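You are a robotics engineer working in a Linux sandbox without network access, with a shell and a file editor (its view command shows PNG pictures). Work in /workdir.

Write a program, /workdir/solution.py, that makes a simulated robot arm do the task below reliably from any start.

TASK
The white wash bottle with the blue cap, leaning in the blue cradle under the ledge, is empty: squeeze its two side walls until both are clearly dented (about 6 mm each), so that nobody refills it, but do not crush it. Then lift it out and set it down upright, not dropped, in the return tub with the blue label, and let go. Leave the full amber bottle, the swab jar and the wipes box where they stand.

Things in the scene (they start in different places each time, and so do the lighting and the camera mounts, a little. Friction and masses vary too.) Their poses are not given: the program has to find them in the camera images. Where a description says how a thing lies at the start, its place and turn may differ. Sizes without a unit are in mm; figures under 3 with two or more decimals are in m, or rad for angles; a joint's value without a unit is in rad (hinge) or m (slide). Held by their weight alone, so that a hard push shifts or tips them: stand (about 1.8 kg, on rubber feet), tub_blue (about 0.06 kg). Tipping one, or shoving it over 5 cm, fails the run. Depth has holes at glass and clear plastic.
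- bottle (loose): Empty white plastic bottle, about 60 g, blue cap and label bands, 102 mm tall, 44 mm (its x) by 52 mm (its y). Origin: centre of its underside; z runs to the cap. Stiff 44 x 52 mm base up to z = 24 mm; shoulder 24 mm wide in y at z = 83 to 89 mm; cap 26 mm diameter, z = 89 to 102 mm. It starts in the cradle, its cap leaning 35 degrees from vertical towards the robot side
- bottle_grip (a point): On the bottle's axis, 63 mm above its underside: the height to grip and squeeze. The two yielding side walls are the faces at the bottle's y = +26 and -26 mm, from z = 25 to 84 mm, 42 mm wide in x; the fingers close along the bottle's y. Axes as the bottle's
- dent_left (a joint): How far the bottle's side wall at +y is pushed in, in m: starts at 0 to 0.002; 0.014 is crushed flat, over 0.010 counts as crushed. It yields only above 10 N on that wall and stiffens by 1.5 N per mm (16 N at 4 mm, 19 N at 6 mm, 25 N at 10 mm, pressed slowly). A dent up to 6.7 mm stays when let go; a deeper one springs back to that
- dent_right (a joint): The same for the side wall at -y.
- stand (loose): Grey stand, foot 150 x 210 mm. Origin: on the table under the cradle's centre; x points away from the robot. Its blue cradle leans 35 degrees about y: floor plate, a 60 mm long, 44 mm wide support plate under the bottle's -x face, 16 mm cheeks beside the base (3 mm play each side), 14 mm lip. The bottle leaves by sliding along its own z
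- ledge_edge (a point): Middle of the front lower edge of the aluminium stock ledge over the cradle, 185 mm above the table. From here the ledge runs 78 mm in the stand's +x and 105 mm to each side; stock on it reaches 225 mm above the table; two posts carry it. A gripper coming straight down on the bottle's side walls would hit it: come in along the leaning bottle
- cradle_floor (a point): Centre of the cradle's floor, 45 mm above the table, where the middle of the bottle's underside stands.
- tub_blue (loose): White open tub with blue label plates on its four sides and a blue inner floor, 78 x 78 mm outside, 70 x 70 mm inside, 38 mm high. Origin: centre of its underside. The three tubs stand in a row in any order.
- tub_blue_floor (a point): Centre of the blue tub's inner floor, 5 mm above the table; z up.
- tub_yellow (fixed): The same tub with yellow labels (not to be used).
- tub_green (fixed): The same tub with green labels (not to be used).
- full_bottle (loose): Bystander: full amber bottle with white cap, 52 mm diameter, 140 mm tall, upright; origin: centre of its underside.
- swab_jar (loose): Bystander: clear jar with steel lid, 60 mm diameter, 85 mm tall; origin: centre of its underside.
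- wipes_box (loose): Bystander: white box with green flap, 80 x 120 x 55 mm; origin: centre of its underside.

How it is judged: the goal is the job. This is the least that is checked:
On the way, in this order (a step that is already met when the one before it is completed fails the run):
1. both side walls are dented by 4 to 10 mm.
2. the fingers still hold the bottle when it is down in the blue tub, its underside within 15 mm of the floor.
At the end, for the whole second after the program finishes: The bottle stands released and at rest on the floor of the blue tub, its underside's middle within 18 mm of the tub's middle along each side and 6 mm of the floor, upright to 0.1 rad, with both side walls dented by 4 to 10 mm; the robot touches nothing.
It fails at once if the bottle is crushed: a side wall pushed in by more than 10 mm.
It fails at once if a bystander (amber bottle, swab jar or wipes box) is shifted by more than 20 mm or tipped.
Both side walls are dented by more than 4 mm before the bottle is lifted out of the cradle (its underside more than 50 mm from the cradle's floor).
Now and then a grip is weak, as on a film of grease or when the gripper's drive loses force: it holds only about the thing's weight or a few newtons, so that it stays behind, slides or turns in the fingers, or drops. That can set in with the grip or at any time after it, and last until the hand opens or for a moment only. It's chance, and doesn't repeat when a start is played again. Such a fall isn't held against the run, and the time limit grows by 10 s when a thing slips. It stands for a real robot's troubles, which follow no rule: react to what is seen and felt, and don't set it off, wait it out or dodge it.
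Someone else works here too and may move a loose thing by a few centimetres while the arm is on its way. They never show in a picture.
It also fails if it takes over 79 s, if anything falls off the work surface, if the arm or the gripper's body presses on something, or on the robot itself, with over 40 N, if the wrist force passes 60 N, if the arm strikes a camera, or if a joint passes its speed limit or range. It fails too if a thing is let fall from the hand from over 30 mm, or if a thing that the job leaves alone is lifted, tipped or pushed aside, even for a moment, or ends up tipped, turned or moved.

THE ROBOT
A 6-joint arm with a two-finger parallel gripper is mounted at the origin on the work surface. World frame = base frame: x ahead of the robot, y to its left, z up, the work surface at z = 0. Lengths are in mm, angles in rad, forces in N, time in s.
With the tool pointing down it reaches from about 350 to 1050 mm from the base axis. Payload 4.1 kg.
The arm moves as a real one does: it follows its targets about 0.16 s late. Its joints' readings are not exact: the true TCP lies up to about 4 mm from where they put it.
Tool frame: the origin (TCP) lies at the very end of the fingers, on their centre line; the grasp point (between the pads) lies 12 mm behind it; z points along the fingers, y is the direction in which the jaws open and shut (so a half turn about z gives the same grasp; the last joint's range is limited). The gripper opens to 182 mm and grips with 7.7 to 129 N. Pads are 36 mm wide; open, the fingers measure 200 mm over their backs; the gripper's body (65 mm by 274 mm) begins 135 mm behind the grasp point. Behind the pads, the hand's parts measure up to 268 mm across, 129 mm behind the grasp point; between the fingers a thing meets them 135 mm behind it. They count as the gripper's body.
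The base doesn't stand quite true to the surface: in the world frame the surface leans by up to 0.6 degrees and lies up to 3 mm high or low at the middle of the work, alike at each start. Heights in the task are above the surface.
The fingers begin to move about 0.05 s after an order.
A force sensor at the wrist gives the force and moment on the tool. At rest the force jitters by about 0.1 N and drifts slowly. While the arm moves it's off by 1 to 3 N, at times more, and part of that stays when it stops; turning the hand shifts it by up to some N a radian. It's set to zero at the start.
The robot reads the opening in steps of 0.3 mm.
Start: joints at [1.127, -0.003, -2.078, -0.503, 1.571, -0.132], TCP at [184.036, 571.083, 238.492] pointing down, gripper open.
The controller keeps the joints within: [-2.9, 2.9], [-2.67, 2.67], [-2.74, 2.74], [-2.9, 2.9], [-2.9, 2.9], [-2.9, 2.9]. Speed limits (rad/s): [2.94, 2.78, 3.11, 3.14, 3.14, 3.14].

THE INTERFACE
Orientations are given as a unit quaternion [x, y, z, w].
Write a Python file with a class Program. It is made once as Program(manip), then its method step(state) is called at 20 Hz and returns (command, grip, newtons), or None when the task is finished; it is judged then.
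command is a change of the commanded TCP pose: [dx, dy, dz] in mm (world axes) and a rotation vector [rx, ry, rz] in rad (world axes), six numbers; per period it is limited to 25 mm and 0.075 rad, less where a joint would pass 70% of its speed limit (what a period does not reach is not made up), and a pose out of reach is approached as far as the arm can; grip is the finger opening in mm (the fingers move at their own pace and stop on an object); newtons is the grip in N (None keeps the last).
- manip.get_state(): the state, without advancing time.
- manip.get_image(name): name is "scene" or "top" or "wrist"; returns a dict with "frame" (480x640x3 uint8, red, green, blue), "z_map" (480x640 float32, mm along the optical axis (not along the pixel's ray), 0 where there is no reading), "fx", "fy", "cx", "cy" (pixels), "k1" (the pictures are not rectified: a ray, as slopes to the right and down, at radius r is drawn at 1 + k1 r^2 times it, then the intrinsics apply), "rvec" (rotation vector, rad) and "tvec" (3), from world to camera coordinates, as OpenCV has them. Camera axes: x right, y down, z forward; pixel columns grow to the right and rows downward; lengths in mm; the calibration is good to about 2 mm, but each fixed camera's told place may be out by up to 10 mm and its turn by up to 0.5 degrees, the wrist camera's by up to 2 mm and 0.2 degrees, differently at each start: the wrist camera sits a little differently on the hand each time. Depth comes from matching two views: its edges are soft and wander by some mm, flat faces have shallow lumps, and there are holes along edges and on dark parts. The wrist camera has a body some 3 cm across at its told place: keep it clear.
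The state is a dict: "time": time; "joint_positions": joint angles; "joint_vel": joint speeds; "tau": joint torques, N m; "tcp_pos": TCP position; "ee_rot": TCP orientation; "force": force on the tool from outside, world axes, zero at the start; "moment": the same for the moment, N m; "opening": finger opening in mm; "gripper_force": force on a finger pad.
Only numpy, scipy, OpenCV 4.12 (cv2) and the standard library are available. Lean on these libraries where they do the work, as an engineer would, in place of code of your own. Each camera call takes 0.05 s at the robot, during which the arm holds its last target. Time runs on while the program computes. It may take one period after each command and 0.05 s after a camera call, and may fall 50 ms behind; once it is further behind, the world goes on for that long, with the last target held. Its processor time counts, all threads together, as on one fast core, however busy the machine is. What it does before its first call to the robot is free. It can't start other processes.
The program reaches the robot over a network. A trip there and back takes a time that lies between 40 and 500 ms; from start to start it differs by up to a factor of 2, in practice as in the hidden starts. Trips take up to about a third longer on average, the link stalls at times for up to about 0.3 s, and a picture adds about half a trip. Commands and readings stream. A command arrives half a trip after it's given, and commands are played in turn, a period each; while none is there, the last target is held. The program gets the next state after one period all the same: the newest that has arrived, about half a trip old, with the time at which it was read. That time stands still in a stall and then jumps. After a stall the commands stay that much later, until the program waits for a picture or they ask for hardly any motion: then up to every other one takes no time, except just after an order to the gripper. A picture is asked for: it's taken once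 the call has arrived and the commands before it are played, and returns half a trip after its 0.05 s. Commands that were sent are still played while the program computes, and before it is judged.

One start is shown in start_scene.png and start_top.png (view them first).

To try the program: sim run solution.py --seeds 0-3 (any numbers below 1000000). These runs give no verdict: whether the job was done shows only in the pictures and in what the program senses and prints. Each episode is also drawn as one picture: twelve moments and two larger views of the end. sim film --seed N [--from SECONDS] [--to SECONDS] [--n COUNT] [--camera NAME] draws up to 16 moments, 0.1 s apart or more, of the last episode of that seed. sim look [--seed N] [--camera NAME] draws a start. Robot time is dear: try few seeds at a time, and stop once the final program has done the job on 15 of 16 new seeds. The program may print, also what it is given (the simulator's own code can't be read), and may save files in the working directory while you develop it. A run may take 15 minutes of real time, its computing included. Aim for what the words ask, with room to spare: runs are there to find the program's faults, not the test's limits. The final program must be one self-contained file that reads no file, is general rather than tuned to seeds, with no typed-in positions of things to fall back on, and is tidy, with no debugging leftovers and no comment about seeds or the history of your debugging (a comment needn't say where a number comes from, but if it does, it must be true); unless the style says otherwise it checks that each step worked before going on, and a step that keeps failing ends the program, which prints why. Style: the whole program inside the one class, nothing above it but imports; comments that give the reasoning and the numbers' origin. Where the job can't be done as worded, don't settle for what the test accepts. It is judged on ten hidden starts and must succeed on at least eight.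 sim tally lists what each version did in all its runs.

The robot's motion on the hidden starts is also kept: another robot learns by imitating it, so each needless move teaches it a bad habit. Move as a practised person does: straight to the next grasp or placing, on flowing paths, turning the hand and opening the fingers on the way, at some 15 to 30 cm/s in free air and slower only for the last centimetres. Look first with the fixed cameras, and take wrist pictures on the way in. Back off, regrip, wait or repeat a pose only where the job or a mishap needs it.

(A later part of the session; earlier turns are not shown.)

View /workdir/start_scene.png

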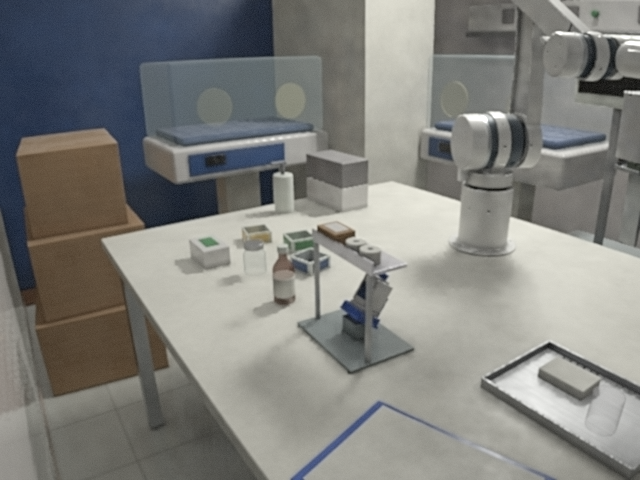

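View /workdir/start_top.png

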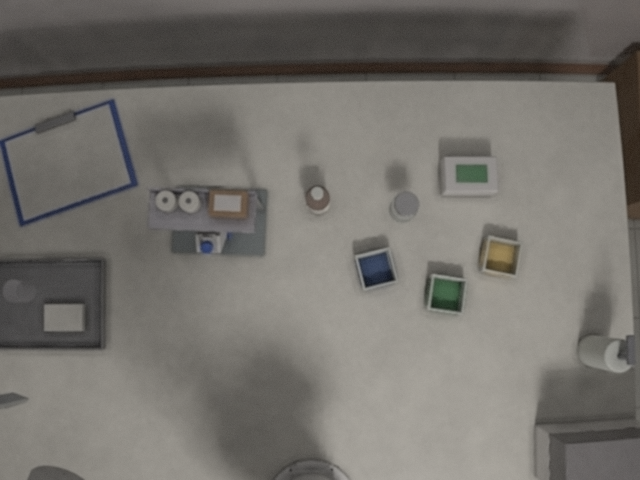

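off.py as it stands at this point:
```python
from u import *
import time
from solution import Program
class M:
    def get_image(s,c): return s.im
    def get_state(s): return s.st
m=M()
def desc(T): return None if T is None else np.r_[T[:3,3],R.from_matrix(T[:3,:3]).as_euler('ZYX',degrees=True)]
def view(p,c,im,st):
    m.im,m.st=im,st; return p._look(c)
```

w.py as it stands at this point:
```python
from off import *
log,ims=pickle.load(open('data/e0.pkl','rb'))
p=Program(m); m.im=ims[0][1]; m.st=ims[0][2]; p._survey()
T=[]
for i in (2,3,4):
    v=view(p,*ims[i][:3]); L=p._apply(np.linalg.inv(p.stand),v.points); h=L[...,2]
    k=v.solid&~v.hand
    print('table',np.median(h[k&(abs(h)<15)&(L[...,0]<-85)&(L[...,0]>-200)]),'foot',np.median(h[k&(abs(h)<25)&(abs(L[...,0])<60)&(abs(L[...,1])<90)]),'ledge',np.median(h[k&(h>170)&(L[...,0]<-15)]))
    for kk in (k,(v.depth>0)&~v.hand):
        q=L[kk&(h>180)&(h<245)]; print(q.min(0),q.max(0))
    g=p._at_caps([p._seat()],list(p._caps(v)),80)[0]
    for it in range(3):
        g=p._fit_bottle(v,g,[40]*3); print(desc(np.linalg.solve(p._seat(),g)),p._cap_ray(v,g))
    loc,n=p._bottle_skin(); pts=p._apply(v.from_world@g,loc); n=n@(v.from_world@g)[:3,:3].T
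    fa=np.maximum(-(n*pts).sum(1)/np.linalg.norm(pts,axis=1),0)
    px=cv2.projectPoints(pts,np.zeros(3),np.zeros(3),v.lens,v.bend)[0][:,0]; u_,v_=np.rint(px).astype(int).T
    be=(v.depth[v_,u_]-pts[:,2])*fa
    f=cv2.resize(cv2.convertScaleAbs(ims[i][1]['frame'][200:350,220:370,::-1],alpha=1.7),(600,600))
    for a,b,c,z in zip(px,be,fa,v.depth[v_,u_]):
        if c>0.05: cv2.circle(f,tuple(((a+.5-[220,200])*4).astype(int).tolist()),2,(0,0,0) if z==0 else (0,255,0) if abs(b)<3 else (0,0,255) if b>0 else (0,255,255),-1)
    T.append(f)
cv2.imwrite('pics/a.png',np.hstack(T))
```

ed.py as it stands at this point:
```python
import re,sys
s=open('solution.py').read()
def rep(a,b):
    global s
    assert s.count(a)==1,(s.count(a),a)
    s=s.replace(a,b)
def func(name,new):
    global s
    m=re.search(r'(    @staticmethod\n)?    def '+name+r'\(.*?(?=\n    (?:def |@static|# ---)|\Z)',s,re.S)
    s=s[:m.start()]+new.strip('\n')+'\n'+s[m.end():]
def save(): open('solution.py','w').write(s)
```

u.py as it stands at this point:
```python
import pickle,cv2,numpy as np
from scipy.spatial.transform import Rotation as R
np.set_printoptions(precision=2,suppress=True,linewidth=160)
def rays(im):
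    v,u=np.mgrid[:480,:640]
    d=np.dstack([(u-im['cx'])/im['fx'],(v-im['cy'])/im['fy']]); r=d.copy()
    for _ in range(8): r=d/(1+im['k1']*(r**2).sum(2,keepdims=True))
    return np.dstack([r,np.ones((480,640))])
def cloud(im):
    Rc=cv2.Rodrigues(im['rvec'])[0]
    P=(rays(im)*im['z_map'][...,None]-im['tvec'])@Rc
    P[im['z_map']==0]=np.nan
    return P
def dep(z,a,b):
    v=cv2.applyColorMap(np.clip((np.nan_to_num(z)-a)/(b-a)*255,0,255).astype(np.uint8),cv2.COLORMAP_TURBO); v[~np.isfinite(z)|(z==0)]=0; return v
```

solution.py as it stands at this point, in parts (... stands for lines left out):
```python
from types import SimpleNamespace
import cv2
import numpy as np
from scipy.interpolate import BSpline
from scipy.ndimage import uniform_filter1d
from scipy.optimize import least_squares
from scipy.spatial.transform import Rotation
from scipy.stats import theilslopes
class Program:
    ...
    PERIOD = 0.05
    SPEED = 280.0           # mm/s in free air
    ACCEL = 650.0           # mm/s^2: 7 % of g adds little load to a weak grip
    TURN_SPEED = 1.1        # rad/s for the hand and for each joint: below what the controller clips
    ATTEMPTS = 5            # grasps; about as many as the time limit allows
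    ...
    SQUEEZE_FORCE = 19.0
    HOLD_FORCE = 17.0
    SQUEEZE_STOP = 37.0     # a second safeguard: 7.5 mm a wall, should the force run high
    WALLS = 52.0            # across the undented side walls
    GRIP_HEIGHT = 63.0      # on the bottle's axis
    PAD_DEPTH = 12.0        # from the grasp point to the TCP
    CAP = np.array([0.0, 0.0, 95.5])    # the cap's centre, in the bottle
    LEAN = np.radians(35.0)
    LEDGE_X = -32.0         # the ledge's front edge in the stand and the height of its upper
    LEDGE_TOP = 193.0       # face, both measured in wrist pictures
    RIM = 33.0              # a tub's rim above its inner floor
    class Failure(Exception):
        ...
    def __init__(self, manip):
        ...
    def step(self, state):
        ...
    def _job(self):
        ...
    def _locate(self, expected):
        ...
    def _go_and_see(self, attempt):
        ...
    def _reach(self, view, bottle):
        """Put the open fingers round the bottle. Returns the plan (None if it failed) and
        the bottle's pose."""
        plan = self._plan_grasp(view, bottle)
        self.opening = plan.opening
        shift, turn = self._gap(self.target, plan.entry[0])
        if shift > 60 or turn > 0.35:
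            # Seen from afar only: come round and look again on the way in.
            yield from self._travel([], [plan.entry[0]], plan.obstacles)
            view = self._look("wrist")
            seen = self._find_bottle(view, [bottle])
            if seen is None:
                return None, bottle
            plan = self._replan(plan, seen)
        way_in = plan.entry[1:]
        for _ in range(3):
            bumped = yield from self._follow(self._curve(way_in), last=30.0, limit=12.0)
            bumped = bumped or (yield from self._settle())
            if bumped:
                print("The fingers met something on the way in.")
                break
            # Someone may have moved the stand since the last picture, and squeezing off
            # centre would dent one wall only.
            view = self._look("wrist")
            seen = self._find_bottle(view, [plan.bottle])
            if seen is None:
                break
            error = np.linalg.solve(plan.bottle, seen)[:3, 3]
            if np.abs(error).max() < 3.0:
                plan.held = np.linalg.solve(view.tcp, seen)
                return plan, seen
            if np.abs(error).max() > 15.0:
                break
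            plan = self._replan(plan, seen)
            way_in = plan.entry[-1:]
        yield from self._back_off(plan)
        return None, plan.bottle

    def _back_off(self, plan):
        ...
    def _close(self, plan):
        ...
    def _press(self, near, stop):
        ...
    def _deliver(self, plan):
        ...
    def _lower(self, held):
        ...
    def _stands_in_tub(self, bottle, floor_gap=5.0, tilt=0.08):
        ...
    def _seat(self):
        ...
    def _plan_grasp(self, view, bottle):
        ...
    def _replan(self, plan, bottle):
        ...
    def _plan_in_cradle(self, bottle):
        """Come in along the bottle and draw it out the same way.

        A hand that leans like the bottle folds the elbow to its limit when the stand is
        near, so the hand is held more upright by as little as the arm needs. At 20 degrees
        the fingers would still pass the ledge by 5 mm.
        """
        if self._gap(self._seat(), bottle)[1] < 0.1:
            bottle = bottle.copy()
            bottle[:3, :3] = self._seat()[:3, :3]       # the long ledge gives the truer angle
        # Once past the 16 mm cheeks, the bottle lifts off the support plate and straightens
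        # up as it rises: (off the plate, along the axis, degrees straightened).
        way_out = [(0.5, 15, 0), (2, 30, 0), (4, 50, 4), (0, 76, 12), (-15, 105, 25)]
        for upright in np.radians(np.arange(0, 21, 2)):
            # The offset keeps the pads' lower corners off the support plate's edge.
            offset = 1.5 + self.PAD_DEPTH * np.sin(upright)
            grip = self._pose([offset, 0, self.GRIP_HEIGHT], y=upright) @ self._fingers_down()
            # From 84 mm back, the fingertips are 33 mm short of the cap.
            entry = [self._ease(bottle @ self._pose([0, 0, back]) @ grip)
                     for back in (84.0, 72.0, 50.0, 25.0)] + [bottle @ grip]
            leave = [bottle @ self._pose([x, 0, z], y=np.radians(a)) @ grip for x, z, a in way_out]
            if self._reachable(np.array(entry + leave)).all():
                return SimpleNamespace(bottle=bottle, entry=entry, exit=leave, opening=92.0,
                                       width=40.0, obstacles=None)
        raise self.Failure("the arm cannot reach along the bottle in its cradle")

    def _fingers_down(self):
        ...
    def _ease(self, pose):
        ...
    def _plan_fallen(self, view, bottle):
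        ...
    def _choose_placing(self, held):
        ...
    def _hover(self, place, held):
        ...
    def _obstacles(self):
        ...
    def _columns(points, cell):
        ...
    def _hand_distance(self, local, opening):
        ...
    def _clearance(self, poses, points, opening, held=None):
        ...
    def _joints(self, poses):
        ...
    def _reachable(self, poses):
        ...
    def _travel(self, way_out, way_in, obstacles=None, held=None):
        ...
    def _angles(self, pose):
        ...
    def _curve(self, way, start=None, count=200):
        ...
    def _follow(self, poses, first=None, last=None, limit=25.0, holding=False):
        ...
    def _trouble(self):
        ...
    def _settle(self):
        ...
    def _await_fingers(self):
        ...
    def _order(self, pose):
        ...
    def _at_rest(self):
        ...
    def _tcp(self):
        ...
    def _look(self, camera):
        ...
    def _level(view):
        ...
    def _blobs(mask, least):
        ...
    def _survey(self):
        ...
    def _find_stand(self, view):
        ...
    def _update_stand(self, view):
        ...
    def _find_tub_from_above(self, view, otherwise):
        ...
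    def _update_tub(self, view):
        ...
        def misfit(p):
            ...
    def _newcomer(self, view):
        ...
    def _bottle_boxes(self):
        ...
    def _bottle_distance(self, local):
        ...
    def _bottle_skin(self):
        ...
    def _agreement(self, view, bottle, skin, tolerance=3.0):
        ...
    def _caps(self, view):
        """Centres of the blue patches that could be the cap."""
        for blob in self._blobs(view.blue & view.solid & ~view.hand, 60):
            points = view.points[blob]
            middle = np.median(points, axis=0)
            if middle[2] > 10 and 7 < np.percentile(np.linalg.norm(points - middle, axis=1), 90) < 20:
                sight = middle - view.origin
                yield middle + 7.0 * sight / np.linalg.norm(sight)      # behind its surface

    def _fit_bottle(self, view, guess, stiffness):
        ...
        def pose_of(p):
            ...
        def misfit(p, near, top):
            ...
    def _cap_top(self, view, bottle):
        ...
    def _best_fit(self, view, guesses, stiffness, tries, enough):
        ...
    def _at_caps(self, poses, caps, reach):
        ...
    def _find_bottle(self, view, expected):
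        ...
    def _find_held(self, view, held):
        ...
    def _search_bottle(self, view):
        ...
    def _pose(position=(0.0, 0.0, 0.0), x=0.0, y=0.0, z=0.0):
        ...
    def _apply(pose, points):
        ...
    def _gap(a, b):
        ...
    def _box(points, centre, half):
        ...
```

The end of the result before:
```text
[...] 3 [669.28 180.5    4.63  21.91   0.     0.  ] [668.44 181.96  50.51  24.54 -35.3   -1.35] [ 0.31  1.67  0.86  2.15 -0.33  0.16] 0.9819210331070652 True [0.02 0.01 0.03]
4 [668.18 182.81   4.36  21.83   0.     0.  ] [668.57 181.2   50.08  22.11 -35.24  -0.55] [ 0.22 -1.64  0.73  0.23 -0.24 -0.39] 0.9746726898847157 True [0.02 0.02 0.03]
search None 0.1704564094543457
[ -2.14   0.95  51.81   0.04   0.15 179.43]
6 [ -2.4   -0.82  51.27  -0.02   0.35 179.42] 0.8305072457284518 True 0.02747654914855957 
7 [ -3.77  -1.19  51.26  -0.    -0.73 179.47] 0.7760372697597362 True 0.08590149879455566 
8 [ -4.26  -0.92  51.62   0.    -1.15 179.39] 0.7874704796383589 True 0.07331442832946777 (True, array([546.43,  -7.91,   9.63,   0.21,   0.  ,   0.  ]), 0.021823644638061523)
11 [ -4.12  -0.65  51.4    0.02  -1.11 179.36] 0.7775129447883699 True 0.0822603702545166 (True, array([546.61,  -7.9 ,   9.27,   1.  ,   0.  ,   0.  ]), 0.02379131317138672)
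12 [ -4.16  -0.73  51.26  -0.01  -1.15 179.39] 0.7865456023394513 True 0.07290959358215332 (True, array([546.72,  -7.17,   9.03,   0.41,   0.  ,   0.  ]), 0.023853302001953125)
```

```bash
cd /workdir; cat > w.py <<'E'
from off import *
log,ims=pickle.load(open('data/e0.pkl','rb'))
p=Program(m); m.im=ims[0][1]; m.st=ims[0][2]; p._survey()
for i in (1,2,3,4):
    v=view(p,*ims[i][:3]); p._update_stand(v); b=p._find_bottle(v,[p._seat()]); print(p._apply(b,[0,0,63.]),p._apply(b,[0,0,102.]),p._cap_top(v,b))
f=p._fit_bottle
def g(view,guess,st):
    r=f(view,guess,st); print(desc(guess),desc(r),p._agreement(view,guess,p._bottle_skin(),7),p._agreement(view,r,p._bottle_skin())); return r
p._fit_bottle=g
for i in (3,4):
    v=view(p,*ims[i][:3]);print(desc(p._search_bottle(v)))
E
python3 w.py
```

```text
[635.13 167.95 102.19] [614.2  159.44 133.97] [614.32 159.49 134.07]
[635.22 166.92 102.24] [613.85 159.26 133.95] [613.97 159.24 134.03]
[634.71 168.2  101.91] [613.83 159.68 133.73] [613.94 159.7  133.8 ]
[634.66 168.08 101.54] [613.67 159.96 133.39] [613.69 160.04 133.42]
[670.23 160.62  48.31 180.    34.38   0.  ] [ 668.41  181.7    50.47 -155.16   35.19    1.67] 0.678359032050944 0.9819278731243374
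[ 668.41  181.7    50.47 -155.16   35.19    1.67]
[949.59 535.93   6.19 -30.     0.    90.  ] [895.66 521.08 -57.19 -13.25  15.71  47.44] 0.6696943042048553 0.11122634420036849
[ 949.59  535.93    6.19 -120.     90.      0.  ] [ 895.04  521.32  -57.51 -129.18   42.15  -29.27] 0.766582325983219 0.06773386722175838
[ 991.58  485.89    6.19 -160.     90.      0.  ] [965.35 488.24 -42.59 -93.52  36.24  44.46] 0.7336302172248012 -0.024414512721255558
[ 918.42  547.27    6.19 -100.     90.      0.  ] [ 890.46  536.18  -33.1  -140.7    56.82  -50.73] 0.6785684746096805 0.04223828785060067
[997.34 453.22   6.19 180.    90.     0.  ] [ 958.6   413.97   75.14    6.6    44.06 -153.  ] 0.6322047839154371 -0.0
None
/workdir/solution.py:918: UserWarning: Gimbal lock detected. Setting third angle to zero since it is not possible to uniquely determine all angles.
  bottle = self._fit_bottle(view, guess, stiffness)
```

```bash
cd /workdir; cat > e1.py <<'E'
from ed import *
rep("if middle[2] > 10 and 7 < np.percentile(np.linalg.norm(points - middle, axis=1), 90) < 20:","spread = np.percentile(np.linalg.norm(points - middle, axis=1), 90)\n            if middle[2] > 20 and 7 < spread < 20:")
rep('''            bottle = bottle.copy()
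            bottle[:3, :3] = self._seat()[:3, :3]       # the long ledge gives the truer angle
''','''            # Seated: the long ledge gives a truer angle than the small bottle does.
            point = [0, 0, self.GRIP_HEIGHT]
            shift = self._apply(bottle, point) - self._apply(self._seat(), point)
            bottle = self._pose(shift) @ self._seat()
''')
rep('''            error = np.linalg.solve(plan.bottle, seen)[:3, 3]
''','''            point = [0, 0, self.GRIP_HEIGHT]
            error = self._apply(np.linalg.solve(plan.bottle, seen), point) - point
''')
rep('''            plan = self._replan(plan, seen)
            way_in''','''            plan = self._replan(plan, plan.bottle @ self._pose(error))
            way_in''')
save()
E
python3 e1.py; cat > w.py <<'E'
from off import *
p=Program(m); p.clutter=np.zeros((0,3))
led=np.mgrid[-32:46:20j,-105:105:43j,185:193:3j].reshape(3,-1).T
for x,y in((540,110),(555,120),(570,125),(600,200),(670,270),(700,300)):
  for yaw in(-30,0,12,30):
    p.stand=p._pose([x,y,0],z=np.radians(yaw))
    try: pl=p._plan_in_cradle(p._seat())
    except Exception as e: print(x,y,yaw,e); continue
    held=np.linalg.solve(pl.entry[-1],pl.bottle)
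    a=p._curve(pl.entry[1:],pl.entry[0],30); b=p._curve(pl.exit,pl.entry[-1],30); o=p._apply(p.stand,led)
    print(x,y,yaw,'tilt',np.degrees(np.arccos([-pl.entry[0][2,2],-pl.entry[-1][2,2]])),p._clearance(a,o,92).min().round(),p._clearance(b,o,40,held).min().round(),p._joints(np.r_[a,b]).min(0))
E
python3 w.py
```

```text
540 110 -30 tilt [27. 35.] 32.0 20.0 [ 0.22 -0.16 -2.69 -2.11  1.11  0.74]
540 110 0 tilt [15. 17.] 7.0 7.0 [ 0.06 -0.16 -2.69 -1.66  1.55  0.06]
540 110 12 tilt [13. 17.] 7.0 7.0 [ 0.   -0.19 -2.68 -1.65  1.55 -0.2 ]
540 110 30 tilt [15. 17.] 7.0 7.0 [-0.12 -0.19 -2.68 -1.56  1.5  -0.63]
555 120 -30 tilt [35. 35.] 35.0 20.0 [ 0.24 -0.12 -2.68 -2.05  1.08  0.75]
555 120 0 tilt [17. 21.] 13.0 13.0 [ 0.08 -0.14 -2.68 -1.83  1.53  0.08]
555 120 12 tilt [15. 19.] 10.0 10.0 [ 0.02 -0.13 -2.68 -1.73  1.56 -0.18]
555 120 30 tilt [19. 21.] 13.0 13.0 [-0.12 -0.13 -2.69 -1.71  1.54 -0.62]
570 125 -30 tilt [35. 35.] 35.0 20.0 [ 0.24 -0.08 -2.64 -2.02  1.08  0.76]
570 125 0 tilt [19. 27.] 23.0 19.0 [ 0.1  -0.13 -2.69 -2.09  1.52  0.1 ]
570 125 12 tilt [19. 23.] 16.0 16.0 [ 0.02 -0.12 -2.68 -1.9   1.57 -0.18]
570 125 30 tilt [21. 25.] 20.0 17.0 [-0.12 -0.12 -2.68 -1.86  1.57 -0.61]
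600 200 -30 tilt [35. 35.] 35.0 20.0 [ 0.36  0.05 -2.48 -1.79  1.04  0.88]
600 200 0 tilt [35. 35.] 35.0 20.0 [ 0.25 -0.02 -2.67 -2.28  1.38  0.24]
600 200 12 tilt [31. 35.] 34.0 20.0 [ 0.19 -0.03 -2.69 -2.35  1.57 -0.02]
600 200 30 tilt [29. 35.] 34.0 20.0 [ 0.01 -0.04 -2.68 -2.27  1.64 -0.45]
670 270 -30 tilt [35. 35.] 35.0 20.0 [ 0.43  0.24 -2.24 -1.57  1.03  0.94]
670 270 0 tilt [35. 35.] 35.0 20.0 [ 0.34  0.17 -2.44 -2.04  1.34  0.32]
670 270 12 tilt [35. 35.] 35.0 20.0 [ 0.29  0.16 -2.49 -2.11  1.51  0.07]
670 270 30 tilt [35. 35.] 35.0 20.0 [ 0.14  0.15 -2.5  -2.08  1.62 -0.32]
700 300 -30 tilt [35. 35.] 35.0 20.0 [ 0.45  0.31 -2.13 -1.49  1.02  0.96]
700 300 0 tilt [35. 35.] 35.0 20.0 [ 0.36  0.25 -2.34 -1.95  1.32  0.34]
700 300 12 tilt [35. 35.] 35.0 20.0 [ 0.32  0.24 -2.39 -2.02  1.49  0.1 ]
700 300 30 tilt [35. 35.] 35.0 20.0 [ 0.19  0.23 -2.4  -2.01  1.62 -0.28]
```

```bash
cd /workdir; cat > e1.py <<'E'
from ed import *
rep('''At 20 degrees
        the fingers would still pass the ledge by 5 mm.''','''At 18 degrees
        the fingers still pass the ledge by some 7 mm.''')
rep("for upright in np.radians(np.arange(0, 21, 2)):","for upright in np.radians(np.arange(0, 19, 2)):")
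save()
E
python3 e1.py
cat > wrap.py <<'E'

import pickle, os, time, traceback, warnings
warnings.filterwarnings('ignore')
np.set_printoptions(precision=1,suppress=True,linewidth=200)
Base=Program
def desc(T): return None if T is None else np.r_[T[:3,3],Rotation.from_matrix(T[:3,:3]).as_euler('ZYX',degrees=True)]
class Rec:
    def __init__(s,m,p): s.m=m; s.p=p
    def get_state(s): return s.m.get_state()
    def get_image(s,c):
        im=s.m.get_image(c); s.p.ims.append((c,im,s.m.get_state())); return im
class Program(Base):
    def __init__(s,m):
        s.ims=[]; s.log=[]; s.name='r%06d'%(int(time.time()*1000+os.getpid())%1000000); print('LOG',s.name); s.t0=None; s.inj=0
        super().__init__(Rec(m,s))
    def say(s,*a): print('%.1f'%s.state['time'],*a)
    def step(s,st):
        try: r=super().step(st)
        except Exception: print(traceback.format_exc()); r=None
        if r is None:
            s.say('end'); pickle.dump((s.log,s.ims),open(f'/workdir/data/{s.name}.pkl','wb')); return None
        r=s.inject(r,st)
        s.log.append(dict(st,cmd=s.target,co=r[1],cf=r[2])); return r
    def inject(s,r,st):
        if INJECT and s.t0 is not None:
            s.inj+=1
            if INJECT[0]<=s.inj<INJECT[0]+INJECT[1]: return r[0],INJECT[2],r[2]
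        return r
    def _survey(s): super()._survey(); s.say('top',desc(s.stand)[:4],desc(s.tub)[:4])
    def _update_stand(s,v): super()._update_stand(v); s.say('stand',desc(s.stand)[:4])
    def _update_tub(s,v): r=super()._update_tub(v); s.say('tub',r,desc(s.tub)[:4]); return r
    def _best_fit(s,v,g,st,tries,enough):
        b=super()._best_fit(v,g,st,tries,enough)
        s.say('fit',len(g),desc(b),None if b is None else ('%.2f'%s._agreement(v,b,s._bottle_skin()),s._cap_top(v,b) is not None),'inhand',None if b is None else desc(np.linalg.solve(v.tcp,b))); return b
    def _press(s,a,b):
        f=s.state['force'].copy(); p=s.target[:3,3].copy(); r=yield from super()._press(a,b)
        s.say('press',r,'%.1f %.1f'%(s.state['opening'],s.state['gripper_force']),(s.state['force']-f)@s.target[:3,:3],(s.target[:3,3]-p)@s.target[:3,:3]); return r
    def _deliver(s,p):
        if s.t0 is None: s.t0=1
        return (yield from super()._deliver(p))
    def _lower(s,h):
        r=yield from super()._lower(h); s.say('lower',r[0],desc(np.linalg.solve(s.tub,s._tcp()@r[1]))); return r
    def _trouble(s):
        f=s.state['force']-s.watch[0]; r=yield from super()._trouble()
        if r: s.say('trouble',r,f)
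        return r
E
cat > go.sh <<'E'
#!/bin/bash
(cat solution.py; echo "INJECT=${2:-None}"; cat wrap.py) > dev.py; sim run dev.py --seeds $1
E
chmod +x go.sh; ./go.sh 0-3
```

```text
seed 0: ran (15.08 s, 0.37 s of it while the program computed)
  peaks (forces smoothed over 0.04 s; joint_speed as a share of its limit): {'wrist_N': 5.32, 'joint_speed': 0.35}
  printed:
    LOG r351994
    0.2 top [586.8 213.7  -0.5 -15.7] [ 503.3 -229.7    5.    75.5]
    2.9 stand [576.9 215.9   4.9 -15.5]
    2.9 fit 2 [576.4 216.3  50.7 -15.3 -35.3   0.4] ('0.98', True) inhand [  -9.1    4.   126.5   -0.2    0.1 -179.6]
    4.6 fit 2 [575.9 215.1  50.5 -15.  -35.5  -0.3] ('0.98', True) inhand [ -2.2   1.1  52.   -0.4   0.4 179.9]
    6.6 press True 39.2 19.0 [ 1.  -0.5 -5.3] [0. 0. 0.]
    10.2 fit 20 [ 477.6 -205.4   95.2  -14.4   -0.8    0.3] ('0.79', True) inhand [  -1.4    0.1   51.5   -0.5    0.8 -179.9]
    10.2 tub True [ 505.1 -230.4    8.7   76.5]
    12.2 fit 18 [ 506.1 -230.     8.1  -13.5   -0.3   -0. ] ('0.82', True) inhand [  -0.9   -0.1   51.5   -0.4    1.  -179.8]
    12.2 lower None [  0.7  -0.8  -0.5 -90.   -0.3  -0. ]
    13.7 fit 3 [ 506.7 -230.7    7.4  -15.7   -0.6   -0.6] ('0.87', True) inhand [  1.9   0.6 127.4   1.7   1.3 179.6]
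    Done: the dented bottle stands in the blue tub.
    13.7 end
seed 1: ran (15.28 s, 0.51 s of it while the program computed)
  peaks (forces smoothed over 0.04 s; joint_speed as a share of its limit): {'wrist_N': 5.7, 'joint_speed': 0.35}
  printed:
    LOG r351997
    0.2 top [668.2 192.4  -1.4  22.4] [538.4   1.    5.    0.9]
    3.3 stand [668.7 182.3   4.7  22. ]
    3.3 fit 2 [668.5 181.8  50.6  24.3 -35.4  -1.4] ('1.00', True) inhand [  0.1  10.1 128.7  -1.5   0.5 179.8]
    5.1 fit 2 [669.3 180.7  50.5  23.  -35.7  -1.6] ('0.97', True) inhand [ -2.1   1.8  52.   -0.8   0.6 179. ]
    7.2 press True 39.2 19.0 [ 0.7  0.6 -3.9] [0. 0. 0.]
    9.9 fit 18 [514.9  18.2  96.8   2.1  -0.7   0.1] ('0.69', True) inhand [ -1.8   0.3  51.6  -0.9   0.6 179. ]
    9.9 tub True [546.7  -7.4   9.4   0.4]
    12.1 fit 18 [547.4  -8.    8.9   0.4  -0.2  -0.2] ('0.82', True) inhand [ -1.4   0.6  51.5  -0.8   0.7 178.9]
    12.1 lower None [ 0.8 -0.6 -0.5 -0.1 -0.2 -0.2]
    13.8 fit 3 [548.3  -6.2   8.   -0.7  -0.2   0.1] ('0.89', True) inhand [  1.4   0.3 127.6   0.4   0.7 179.2]
    Done: the dented bottle stands in the blue tub.
    13.8 end
seed 2: ran (15.84 s, 0.47 s of it while the program computed)
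  peaks (forces smoothed over 0.04 s; joint_speed as a share of its limit): {'wrist_N': 5.44, 'joint_speed': 0.35}; upsets: ['tub_blue was moved 19 mm at 9.9 s']
  printed:
    LOG r352003
    0.3 top [624.  271.   -0.9  -1.3] [ 575.5 -216.1    5.    80. ]
    2.9 stand [612.7 272.4   4.   -3.7]
    2.9 fit 2 [612.2 270.1  49.6  -5.6 -35.2   0.3] ('0.92', True) inhand [ -5.1  -2.4 125.8   3.7   0.4 178.3]
    4.7 fit 2 [612.1 270.   49.6  -3.7 -35.6  -1.1] ('0.97', True) inhand [ -2.4   1.4  51.8  -0.    0.5 178.9]
    6.9 press True 39.2 19.0 [-0.2 -0.4 -5. ] [0. 0. 0.]
    10.6 fit 22 [ 547.8 -194.5   95.    -9.8    0.1    0.4] ('0.76', True) inhand [ -2.7   1.5  51.1  -0.2   0.  179. ]
    10.6 tub True [ 588.9 -227.     7.1   79.3]
    12.8 fit 20 [ 589.6 -227.3    6.5  -10.8   -0.2   -0.1] ('0.81', True) inhand [ -2.3   1.6  51.3  -0.2   0.1 179. ]
    12.8 lower None [ -0.2  -0.8  -0.5 -90.   -0.2  -0.1]
    14.4 fit 3 [ 590.6 -226.5    6.2  -10.6   -0.4   -0.5] ('0.86', True) inhand [  0.2   2.5 127.3  -0.4   0.4 178.6]
    Done: the dented bottle stands in the blue tub.
    14.4 end
seed 3: ran (14.83 s, 0.45 s of it while the program computed)
  peaks (forces smoothed over 0.04 s; joint_speed as a share of its limit): {'wrist_N': 5.94, 'joint_speed': 0.35}; upsets: ['tub_blue was moved 25 mm at 2.5 s']
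  printed:
    LOG r352014
    0.2 top [614.2 221.7  -0.5  22.3] [465.7   4.9   5.    1. ]
    3.1 stand [609.3 228.2   4.9  22.2]
    3.1 fit 3 [609.2 227.4  50.1  21.6 -35.3  -0. ] ('0.97', True) inhand [  1.9  -8.4 131.3   0.4   0.5 179.9]
    4.9 fit 3 [608.7 227.9  49.9  22.7 -35.4  -0.4] ('0.98', True) inhand [ -2.7   0.1  51.8  -0.4   0.2 179.9]
    6.9 press True 39.2 19.0 [-0.1 -1.  -5.1] [0. 0. 0.]
    9.9 fit 22 [441.7  20.6  97.2   1.9  -0.3   0. ] ('0.80', True) inhand [ -2.5  -0.4  51.   -0.3  -0.1 179.9]
    9.9 tub True [457.7  34.9   7.9   0.5]
    11.8 trouble bump [-1.1  0.4  7. ]
    11.8 lower None [ 0.8  0.  -0.3 -0.  -0.1 -0.1]
    13.4 fit 4 [459.6  36.1   7.4   0.2  -0.9   0.4] ('0.82', True) inhand [   1.6   -0.4  125.3    0.     0.5 -179.6]
    Done: the dented bottle stands in the blue tub.
    13.4 end
seed 0 drawn, picture: /workdir/pics/film_11_0.png
seed 1 drawn, picture: /workdir/pics/film_11_1.png
seed 2 drawn, picture: /workdir/pics/film_11_2.png
seed 3 drawn, picture: /workdir/pics/film_11_3.png
4 run
```

View /workdir/pics/film_11_2.png

```bash
cd /workdir; cat > tr.py <<'E'
from u import *
import sys
log,ims=pickle.load(open(f'data/{sys.argv[1]}.pkl','rb')); a,b,n=map(float,sys.argv[2:5])
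for i in range(1,len(log),int(n)):
    l=log[i]
    if a<=l['time']<=b: print(f"{l['time']:.2f} v {20*np.linalg.norm(l['cmd'][:3,3]-log[i-1]['cmd'][:3,3]):4.0f} co {l['co']:.1f} op {l['opening']:.1f} gf {l['gripper_force']:.1f} F",l['force'].round(1),'cmd',l['cmd'][:3,3].round(1),'tcp',l['tcp_pos'].round(1))
E
python3 tr.py r352003 0 16 2
```

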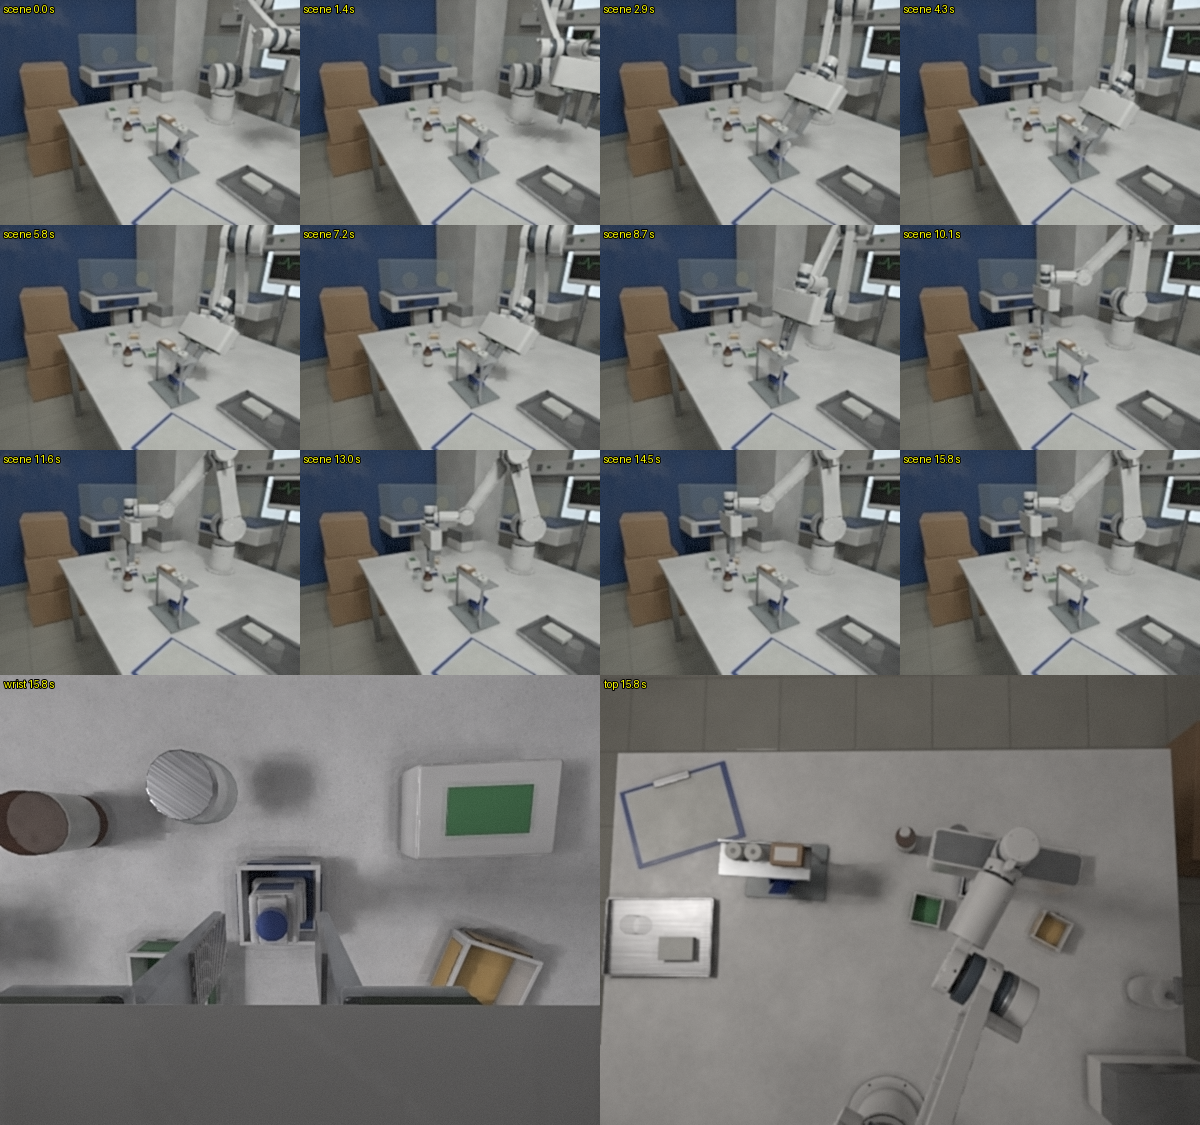

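```text
0.40 v   22 co 92.0 op 182.3 gf 0.0 F [ 0.1 -0.1  0. ] cmd [185.  569.7 237.5] tcp [183.8 570.7 237.8]
0.49 v   78 co 92.0 op 182.3 gf 0.0 F [ 0.  -0.1  0. ] cmd [189.8 565.7 236.4] tcp [183.8 570.6 237.8]
0.59 v  146 co 92.0 op 176.7 gf 0.0 F [ 0.  -0.1 -0. ] cmd [199.7 557.6 234.2] tcp [183.8 570.7 237.8]
0.67 v  211 co 92.0 op 161.0 gf 0.0 F [ 0.   0.  -0.1] cmd [214.6 545.5 230.8] tcp [183.8 570.7 237.8]
0.80 v  266 co 92.0 op 128.3 gf 0.0 F [-1.1  0.9  1.3] cmd [234.  529.6 226.4] tcp [185.  571.1 238.6]
0.90 v  280 co 92.0 op 103.4 gf 0.0 F [ 0. -0.  1.] cmd [255.2 512.2 221.6] tcp [192.6 566.7 238.5]
0.99 v  280 co 92.0 op 93.6 gf 0.0 F [-0.5  1.2  1.3] cmd [276.6 494.7 216.8] tcp [203.2 557.1 235.3]
1.09 v  280 co 92.0 op 92.3 gf 0.0 F [-0.1 -0.5  0.5] cmd [297.9 477.2 212. ] tcp [219.5 543.2 231.1]
1.18 v  280 co 92.0 op 92.0 gf 0.0 F [-1.7 -0.8  0.1] cmd [319.3 459.8 207.2] tcp [235.7 530.1 227.6]
1.30 v  280 co 92.0 op 92.0 gf 0.0 F [-0.1 -2.4 -0.3] cmd [340.6 442.3 202.3] tcp [261.8 508.9 221.9]
1.40 v  280 co 92.0 op 92.0 gf 0.0 F [ 0.6 -2.2 -1.6] cmd [361.9 424.8 197.5] tcp [283.1 491.5 217.2]
1.50 v  280 co 92.0 op 92.0 gf 0.0 F [ 0.2 -1.5 -0.9] cmd [383.3 407.4 192.7] tcp [304.5 474.2 212.5]
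1.60 v  280 co 92.0 op 92.0 gf 0.0 F [-0.7  0.4 -0.3] cmd [404.6 389.9 187.9] tcp [326.  457.  209.3]
1.69 v  279 co 92.0 op 92.0 gf 0.0 F [-0.7 -1.6 -0.3] cmd [425.9 372.4 183.1] tcp [346.  441.5 207.2]
1.80 v  270 co 92.0 op 92.0 gf 0.0 F [-1.5 -0.6 -0.1] cmd [446.8 355.4 178.3] tcp [369.3 422.8 202.6]
1.88 v  260 co 92.0 op 92.0 gf 0.0 F [-1.  -1.1  1.5] cmd [466.7 339.1 173.8] tcp [387.2 408.3 198.6]
2.00 v  254 co 92.0 op 92.0 gf 0.0 F [-3.3  0.3 -0.2] cmd [486.2 323.1 169.4] tcp [412.2 388.  193. ]
2.08 v  248 co 92.0 op 92.0 gf 0.0 F [-0.9 -0.9 -0.1] cmd [505.3 307.5 165.1] tcp [429.8 373.6 189. ]
2.20 v  210 co 92.0 op 92.0 gf 0.0 F [-2.   0.3 -1. ] cmd [522.2 293.6 161.3] tcp [453.8 353.8 183.4]
2.30 v  154 co 92.0 op 92.0 gf 0.0 F [-0.6 -1.1 -0. ] cmd [535.1 283.1 158.4] tcp [473.7 337.5 178.9]
2.40 v   94 co 92.0 op 92.0 gf 0.0 F [-3.6 -0.6  0.2] cmd [543.4 276.3 156.5] tcp [493.1 321.5 174.5]
2.47 v   34 co 92.0 op 92.0 gf 0.0 F [-2.4 -1.9 -0.7] cmd [547.  273.3 155.7] tcp [505.5 311.  171.3]
2.59 v    5 co 92.0 op 92.0 gf 0.0 F [-1.6 -1.1  0. ] cmd [547.8 272.7 155.5] tcp [524.9 292.4 165. ]
3.11 v   11 co 92.0 op 92.0 gf 0.0 F [-2.3 -1.2 -0.2] cmd [547.3 273.  155.1] tcp [547.3 272.4 157.5]
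3.20 v   54 co 92.0 op 92.0 gf 0.0 F [-2.5 -1.4 -0.2] cmd [546.  274.2 151.6] tcp [547.6 272.8 157.3]
3.30 v  145 co 92.0 op 92.0 gf 0.0 F [-2.3 -1.5 -0.3] cmd [550.3 274.9 140.7] tcp [547.7 273.  156.8]
3.39 v  163 co 92.0 op 92.0 gf 0.0 F [-2.3 -1.4  0. ] cmd [559.7 274.4 127. ] tcp [547.7 273.1 156.5]
3.48 v  127 co 92.0 op 92.0 gf 0.0 F [-2.8 -1.2  0.6] cmd [567.5 273.9 115.9] tcp [547.9 273.2 155.6]
3.61 v   94 co 92.0 op 92.0 gf 0.0 F [-3.4 -1.6  1.1] cmd [573.3 273.5 107.5] tcp [550.6 271.5 149.5]
3.70 v   69 co 92.0 op 92.0 gf 0.0 F [-2.3 -2.3  0.7] cmd [577.6 273.2 101.4] tcp [555.5 273.3 139.4]
3.80 v   51 co 92.0 op 92.0 gf 0.0 F [-2.7  0.6  0.3] cmd [580.7 273.   96.9] tcp [560.9 276.1 125.5]
3.90 v   35 co 92.0 op 92.0 gf 0.0 F [-2.7 -0.4 -0.2] cmd [583.  272.8  93.6] tcp [566.7 276.5 114.3]
4.00 v   11 co 92.0 op 92.0 gf 0.0 F [-1.8 -0.2 -0.8] cmd [584.  272.8  92.2] tcp [572.4 275.5 106.2]
4.10 v    0 co 92.0 op 92.0 gf 0.0 F [-2.1 -1.8 -0.4] cmd [584.1 272.8  92.1] tcp [577.2 274.1 100.9]
4.20 v    0 co 92.0 op 92.0 gf 0.0 F [-2.7 -0.9 -0.1] cmd [584.1 272.8  92.1] tcp [580.7 273.8  97.1]
4.29 v    0 co 92.0 op 92.0 gf 0.0 F [-2.  -0.8 -0.6] cmd [584.1 272.8  92.1] tcp [582.9 273.4  94.6]
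4.41 v    0 co 92.0 op 92.0 gf 0.0 F [-2.3 -1.1 -0.2] cmd [584.1 272.8  92.1] tcp [584.1 273.1  93.2]
4.73 v    0 co 78.0 op 92.0 gf 0.0 F [-2.1 -0.9  0.2] cmd [584.1 272.8  92.1] tcp [584.4 273.2  93.4]
4.94 v    0 co 64.0 op 92.0 gf 0.0 F [-2.2 -1.  -0. ] cmd [584.1 272.8  92.1] tcp [584.4 273.3  93.2]
5.06 v    0 co 56.3 op 89.4 gf 0.0 F [-2.3 -0.9 -0.2] cmd [584.1 272.8  92.1] tcp [584.2 273.2  92.7]
5.15 v    0 co 54.9 op 78.6 gf 0.0 F [-2.3 -1.1 -0.2] cmd [584.1 272.8  92.1] tcp [584.2 273.1  92.6]
5.22 v    0 co 53.5 op 68.6 gf 0.0 F [-2.3 -0.9 -0.2] cmd [584.1 272.8  92.1] tcp [584.2 273.1  92.6]
5.35 v    0 co 52.1 op 57.1 gf 0.0 F [-2.2 -0.9 -0. ] cmd [584.1 272.8  92.1] tcp [584.2 273.1  92.6]
5.42 v    0 co 50.7 op 55.5 gf 0.0 F [-2.2 -1.  -0.1] cmd [584.1 272.8  92.1] tcp [584.2 273.1  92.6]
5.56 v    0 co 49.3 op 53.4 gf 0.0 F [-2.2 -0.9 -0. ] cmd [584.1 272.8  92.1] tcp [584.2 273.1  92.6]
5.62 v    0 co 47.9 op 52.6 gf 0.0 F [-2.2 -1.  -0.1] cmd [584.1 272.8  92.1] tcp [584.2 273.1  92.6]
5.76 v    0 co 46.5 op 50.8 gf 0.1 F [-2.1 -0.8 -0. ] cmd [584.1 272.8  92.1] tcp [584.2 273.2  92.6]
5.86 v    0 co 45.1 op 49.2 gf 0.2 F [-2.3 -0.9 -0.1] cmd [584.1 272.8  92.1] tcp [584.2 273.1  92.6]
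5.92 v    0 co 43.7 op 48.7 gf 9.7 F [-2.9 -0.3  1.5] cmd [584.1 272.8  92.1] tcp [584.2 273.2  92.6]
6.05 v    0 co 42.3 op 46.8 gf 13.8 F [-3.6 -0.2  2.3] cmd [584.1 272.8  92.1] tcp [584.2 273.2  92.6]
6.16 v    0 co 40.9 op 45.5 gf 14.9 F [-3.7 -0.2  2.5] cmd [584.1 272.8  92.1] tcp [584.2 273.2  92.6]
6.23 v    0 co 39.5 op 44.4 gf 15.4 F [-3.9 -0.3  2.7] cmd [584.1 272.8  92.1] tcp [584.2 273.2  92.6]
6.36 v    0 co 38.1 op 42.6 gf 16.9 F [-4.3 -0.4  3.1] cmd [584.1 272.8  92.1] tcp [584.2 273.2  92.6]
6.46 v    0 co 37.0 op 41.3 gf 17.9 F [-4.7 -0.4  3.6] cmd [584.1 272.8  92.1] tcp [584.2 273.2  92.6]
6.53 v    0 co 37.0 op 40.2 gf 18.4 F [-4.7 -0.4  3.8] cmd [584.1 272.8  92.1] tcp [584.2 273.2  92.6]
6.66 v    0 co 37.0 op 39.2 gf 19.0 F [-5.1 -0.5  4.2] cmd [584.1 272.8  92.1] tcp [584.2 273.2  92.6]
6.73 v    0 co 37.0 op 39.2 gf 19.0 F [-5.2 -0.5  4.1] cmd [584.1 272.8  92.1] tcp [584.2 273.2  92.6]
6.86 v    6 co 36.2 op 39.2 gf 19.0 F [-5.1 -0.4  4.1] cmd [583.9 272.8  92.4] tcp [584.2 273.2  92.6]
6.94 v   35 co 36.2 op 39.2 gf 19.0 F [-5.1 -0.3  4.1] cmd [582.4 272.9  94.6] tcp [584.2 273.2  92.6]
7.06 v   55 co 36.2 op 39.2 gf 16.7 F [-4.7 -0.2  3.8] cmd [579.7 273.1  98.9] tcp [584.2 273.2  92.6]
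7.16 v   75 co 36.2 op 39.2 gf 17.0 F [-5.  -0.3  3.8] cmd [576.1 273.3 104.8] tcp [584.2 273.2  92.6]
7.25 v   92 co 36.2 op 39.2 gf 17.0 F [-4.7 -0.4  2.8] cmd [571.8 273.6 112.6] tcp [584.2 273.2  92.6]
7.35 v   84 co 36.2 op 39.2 gf 16.9 F [-4.  -1.3 -0.4] cmd [568.  273.8 120.5] tcp [585.3 273.7  96.3]
7.45 v   77 co 36.2 op 39.2 gf 17.0 F [-4.9 -0.9 -4.8] cmd [565.1 274.  127.7] tcp [583.2 272.7 100.5]
7.56 v   81 co 36.2 op 39.2 gf 17.1 F [-0.9  3.9 -2. ] cmd [562.1 274.2 135.1] tcp [578.7 271.  107.6]
7.66 v   81 co 36.2 op 39.2 gf 17.0 F [-2.  -1.4 -0.8] cmd [558.7 274.4 142.5] tcp [574.7 270.7 116. ]
7.75 v   73 co 36.2 op 39.2 gf 17.0 F [-2.6 -1.4 -1.7] cmd [555.2 274.7 149. ] tcp [571.7 270.2 123.2]
7.85 v   67 co 36.2 op 39.2 gf 17.0 F [-3.5 -2.4 -1.3] cmd [551.6 274.9 154.8] tcp [567.7 272.2 130.2]
7.95 v   63 co 36.2 op 39.2 gf 17.0 F [-2.9 -1.4 -0.8] cmd [548.  275.1 160. ] tcp [562.5 275.2 137. ]
8.06 v   69 co 36.2 op 39.2 gf 17.0 F [-4.1 -1.6  1.1] cmd [543.8 273.4 164.6] tcp [555.  275.7 142.9]
8.12 v  153 co 36.2 op 39.2 gf 17.0 F [-2.3 -1.1 -0. ] cmd [538.  263.1 168.4] tcp [551.3 275.7 145.5]
8.25 v  276 co 36.2 op 39.2 gf 17.0 F [-2.3 -0.7 -0.7] cmd [530.8 239.3 170.3] tcp [546.2 276.  153.1]
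8.34 v  283 co 36.2 op 39.2 gf 17.0 F [-2.3 -0.4 -0.3] cmd [524.4 211.5 170.2] tcp [542.9 276.  157.8]
8.46 v  281 co 36.2 op 39.2 gf 17.0 F [-0.7  0.1 -0.9] cmd [519.1 183.8 169.3] tcp [537.5 271.8 162.8]
8.53 v  281 co 36.2 op 39.2 gf 17.0 F [-0.5  1.5 -0.3] cmd [515.2 156.  168.1] tcp [533.4 262.9 165.7]
8.64 v  280 co 36.2 op 39.2 gf 17.0 F [-0.8 -1.3 -1.6] cmd [512.6 128.1 166.6] tcp [529.2 240.2 171.1]
8.76 v  280 co 36.2 op 39.2 gf 17.0 F [-0.6 -0.5 -0.4] cmd [511.3 100.1 165. ] tcp [526.9 209.9 176.1]
8.85 v  280 co 36.2 op 39.2 gf 17.0 F [-3.2 -1.4  0. ] cmd [511.1  72.2 163.3] tcp [522.  184.2 174.7]
8.95 v  280 co 36.2 op 39.2 gf 17.0 F [-3.8 -1.2 -1.3] cmd [511.9  44.2 161.5] tcp [517.8 156.1 172.7]
9.03 v  280 co 36.2 op 39.2 gf 17.0 F [-3.3 -2.  -1. ] cmd [513.6  16.3 159.7] tcp [515.9 135.1 171.4]
9.16 v  280 co 36.2 op 39.2 gf 17.0 F [-2.1 -2.1 -1.8] cmd [516.1 -11.6 157.9] tcp [514.3  97.7 169.2]
9.24 v  280 co 36.2 op 39.2 gf 17.0 F [-1.2 -0.1 -0.7] cmd [519.4 -39.3 156. ] tcp [514.3  74.3 167.7]
9.33 v  280 co 36.2 op 39.2 gf 17.0 F [-0.9 -1.3 -0.7] cmd [523.3 -67.  154.1] tcp [513.3  48.7 164.4]
9.46 v  280 co 36.2 op 39.2 gf 17.0 F [-1.7 -1.  -0.6] cmd [527.9 -94.5 152.3] tcp [511.6  14.3 160.3]
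9.54 v  280 co 36.2 op 39.2 gf 17.0 F [-1.5 -1.5 -1.8] cmd [ 533.1 -122.   150.4] tcp [513.9  -8.7 159.4]
9.62 v  266 co 36.2 op 39.2 gf 17.0 F [-2.7 -1.8 -1.3] cmd [ 538.6 -148.5  148.6] tcp [516.7 -29.4 158.4]
9.74 v  216 co 36.2 op 39.2 gf 17.0 F [-1.3 -1.6 -1.5] cmd [ 543.6 -171.   147. ] tcp [521.8 -63.9 156.1]
9.86 v  132 co 36.2 op 39.2 gf 17.0 F [-1.4 -3.4 -1.2] cmd [ 547.2 -186.2  146. ] tcp [526.9 -92.9 154.2]
9.94 v   77 co 36.2 op 39.2 gf 17.0 F [-3.  -0.9 -1.5] cmd [ 549.2 -194.7  145.4] tcp [ 529.1 -106.5  152.9]
10.06 v   58 co 36.2 op 39.2 gf 17.0 F [-2.2 -0.8  1.2] cmd [ 550.8 -201.2  145. ] tcp [ 534.6 -131.1  151.3]
10.15 v    7 co 36.2 op 39.2 gf 17.0 F [-2.5 -1.6 -1. ] cmd [ 551.3 -203.1  144.8] tcp [ 539.9 -152.4  150. ]
10.74 v   22 co 36.2 op 39.2 gf 17.0 F [-2.2 -0.8 -0.7] cmd [ 552.6 -203.9  144.2] tcp [ 551.5 -201.8  145.7]
10.81 v   79 co 36.2 op 39.2 gf 17.0 F [-2.2 -0.8 -0.6] cmd [ 557.6 -206.8  141.4] tcp [ 551.5 -201.9  145.8]
10.92 v  150 co 36.2 op 39.2 gf 17.0 F [-2.3 -1.1 -0.5] cmd [ 567.8 -212.8  135.4] tcp [ 551.6 -202.2  146. ]
11.04 v  214 co 36.2 op 39.2 gf 17.0 F [-2.5 -0.9 -0.2] cmd [ 582.4 -221.4  124.7] tcp [ 552.  -202.4  145.4]
11.14 v  167 co 36.2 op 39.2 gf 17.0 F [-3.2 -0.4 -0.2] cmd [ 591.6 -226.8  109.6] tcp [ 553.7 -203.4  143.1]
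11.22 v  135 co 36.2 op 39.2 gf 17.0 F [-3.3  0.1  0.5] cmd [ 591.7 -226.8   95.5] tcp [ 558.  -205.9  140.2]
11.34 v  101 co 36.2 op 39.2 gf 17.0 F [-3.4 -0.8 -0.5] cmd [ 591.7 -226.8   84.6] tcp [ 571.3 -214.5  132.6]
11.44 v   77 co 36.2 op 39.2 gf 17.0 F [-0.8 -1.7  0.7] cmd [ 591.7 -226.8   76.4] tcp [ 583.4 -221.8  122.1]
11.53 v   57 co 36.2 op 39.2 gf 17.0 F [-0.9 -1.9 -1.5] cmd [ 591.7 -226.8   70.2] tcp [ 589.2 -225.4  109.8]
11.61 v   42 co 36.2 op 39.2 gf 17.0 F [-2.6 -0.8 -2.3] cmd [ 591.7 -226.8   65.7] tcp [ 591.8 -227.    98.5]
11.72 v   31 co 36.2 op 39.2 gf 17.0 F [-1.5 -0.8  0.3] cmd [ 591.7 -226.8   62.3] tcp [ 595.9 -229.2   88.5]
11.85 v   23 co 36.2 op 39.2 gf 17.0 F [-1.8 -1.9 -0.3] cmd [ 591.7 -226.8   59.8] tcp [ 594.7 -228.5   78. ]
11.93 v   16 co 36.2 op 39.2 gf 17.0 F [-2.4 -1.1 -0.6] cmd [ 591.7 -226.8   58. ] tcp [ 593.3 -227.8   72.6]
12.03 v    8 co 36.2 op 39.2 gf 17.0 F [-2.4 -1.1 -1. ] cmd [ 591.7 -226.8   57. ] tcp [ 592.5 -227.3   67.4]
12.14 v    2 co 36.2 op 39.2 gf 17.0 F [-2.2 -0.9 -1.2] cmd [ 591.7 -226.8   56.7] tcp [ 592.2 -227.2   63.4]
12.22 v    0 co 36.2 op 39.2 gf 17.0 F [-1.6 -1.5 -0.7] cmd [ 591.7 -226.8   56.7] tcp [ 592.1 -227.1   61.2]
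12.35 v    0 co 36.2 op 39.2 gf 17.0 F [-2.1 -1.1 -0.5] cmd [ 591.7 -226.8   56.7] tcp [ 591.9 -227.    58.9]
12.45 v    0 co 36.2 op 39.2 gf 17.0 F [-2.2 -1.1 -0.3] cmd [ 591.7 -226.8   56.7] tcp [ 591.8 -226.9   57.9]
12.91 v    0 co 61.2 op 39.2 gf 17.0 F [-2.5 -1.1  0.9] cmd [ 591.7 -226.8   56.7] tcp [ 592.  -227.    57.9]
12.99 v    0 co 61.2 op 39.2 gf 17.0 F [-2.5 -1.2  1. ] cmd [ 591.7 -226.8   56.7] tcp [ 592.  -227.    57.9]
13.09 v    0 co 61.2 op 43.1 gf 0.0 F [-2.3 -1.   0. ] cmd [ 591.7 -226.8   56.7] tcp [ 592.  -227.    57.9]
13.20 v   21 co 61.2 op 58.6 gf 0.0 F [-2.1 -1.3  0.1] cmd [ 591.7 -226.9   58.1] tcp [ 591.9 -227.    57.6]
13.32 v   62 co 61.2 op 61.0 gf 0.0 F [-2.2 -1.1  0.1] cmd [ 591.6 -226.9   63.3] tcp [ 591.7 -226.9   57.2]
13.41 v   88 co 61.2 op 61.3 gf 0.0 F [-2.2 -1.2  0.1] cmd [ 591.6 -227.1   71.5] tcp [ 591.7 -226.9   57.2]
13.51 v  118 co 61.2 op 61.3 gf 0.0 F [-2.3 -1.1  0.2] cmd [ 591.6 -227.3   82.5] tcp [ 591.7 -226.9   57.2]
13.61 v  159 co 61.2 op 61.3 gf 0.0 F [-1.5 -2.1  0.7] cmd [ 591.5 -227.5   97.3] tcp [ 591.7 -226.9   57.6]
13.69 v  173 co 61.2 op 61.3 gf 0.0 F [-2.  -1.2 -1.2] cmd [ 591.5 -227.8  114.7] tcp [ 589.7 -225.8   59.9]
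13.81 v  118 co 61.2 op 61.3 gf 0.0 F [-2.3 -1.5 -0.3] cmd [ 591.5 -228.   128.1] tcp [ 587.1 -224.4   68.7]
13.89 v   53 co 61.2 op 61.3 gf 0.0 F [-3.  -0.5 -0.4] cmd [ 591.4 -228.1  135.1] tcp [ 586.4 -224.    78.6]
14.01 v    7 co 61.2 op 61.3 gf 0.0 F [-3.2 -2.1 -0.1] cmd [ 591.4 -228.2  136.7] tcp [ 587.5 -224.6   97. ]
```

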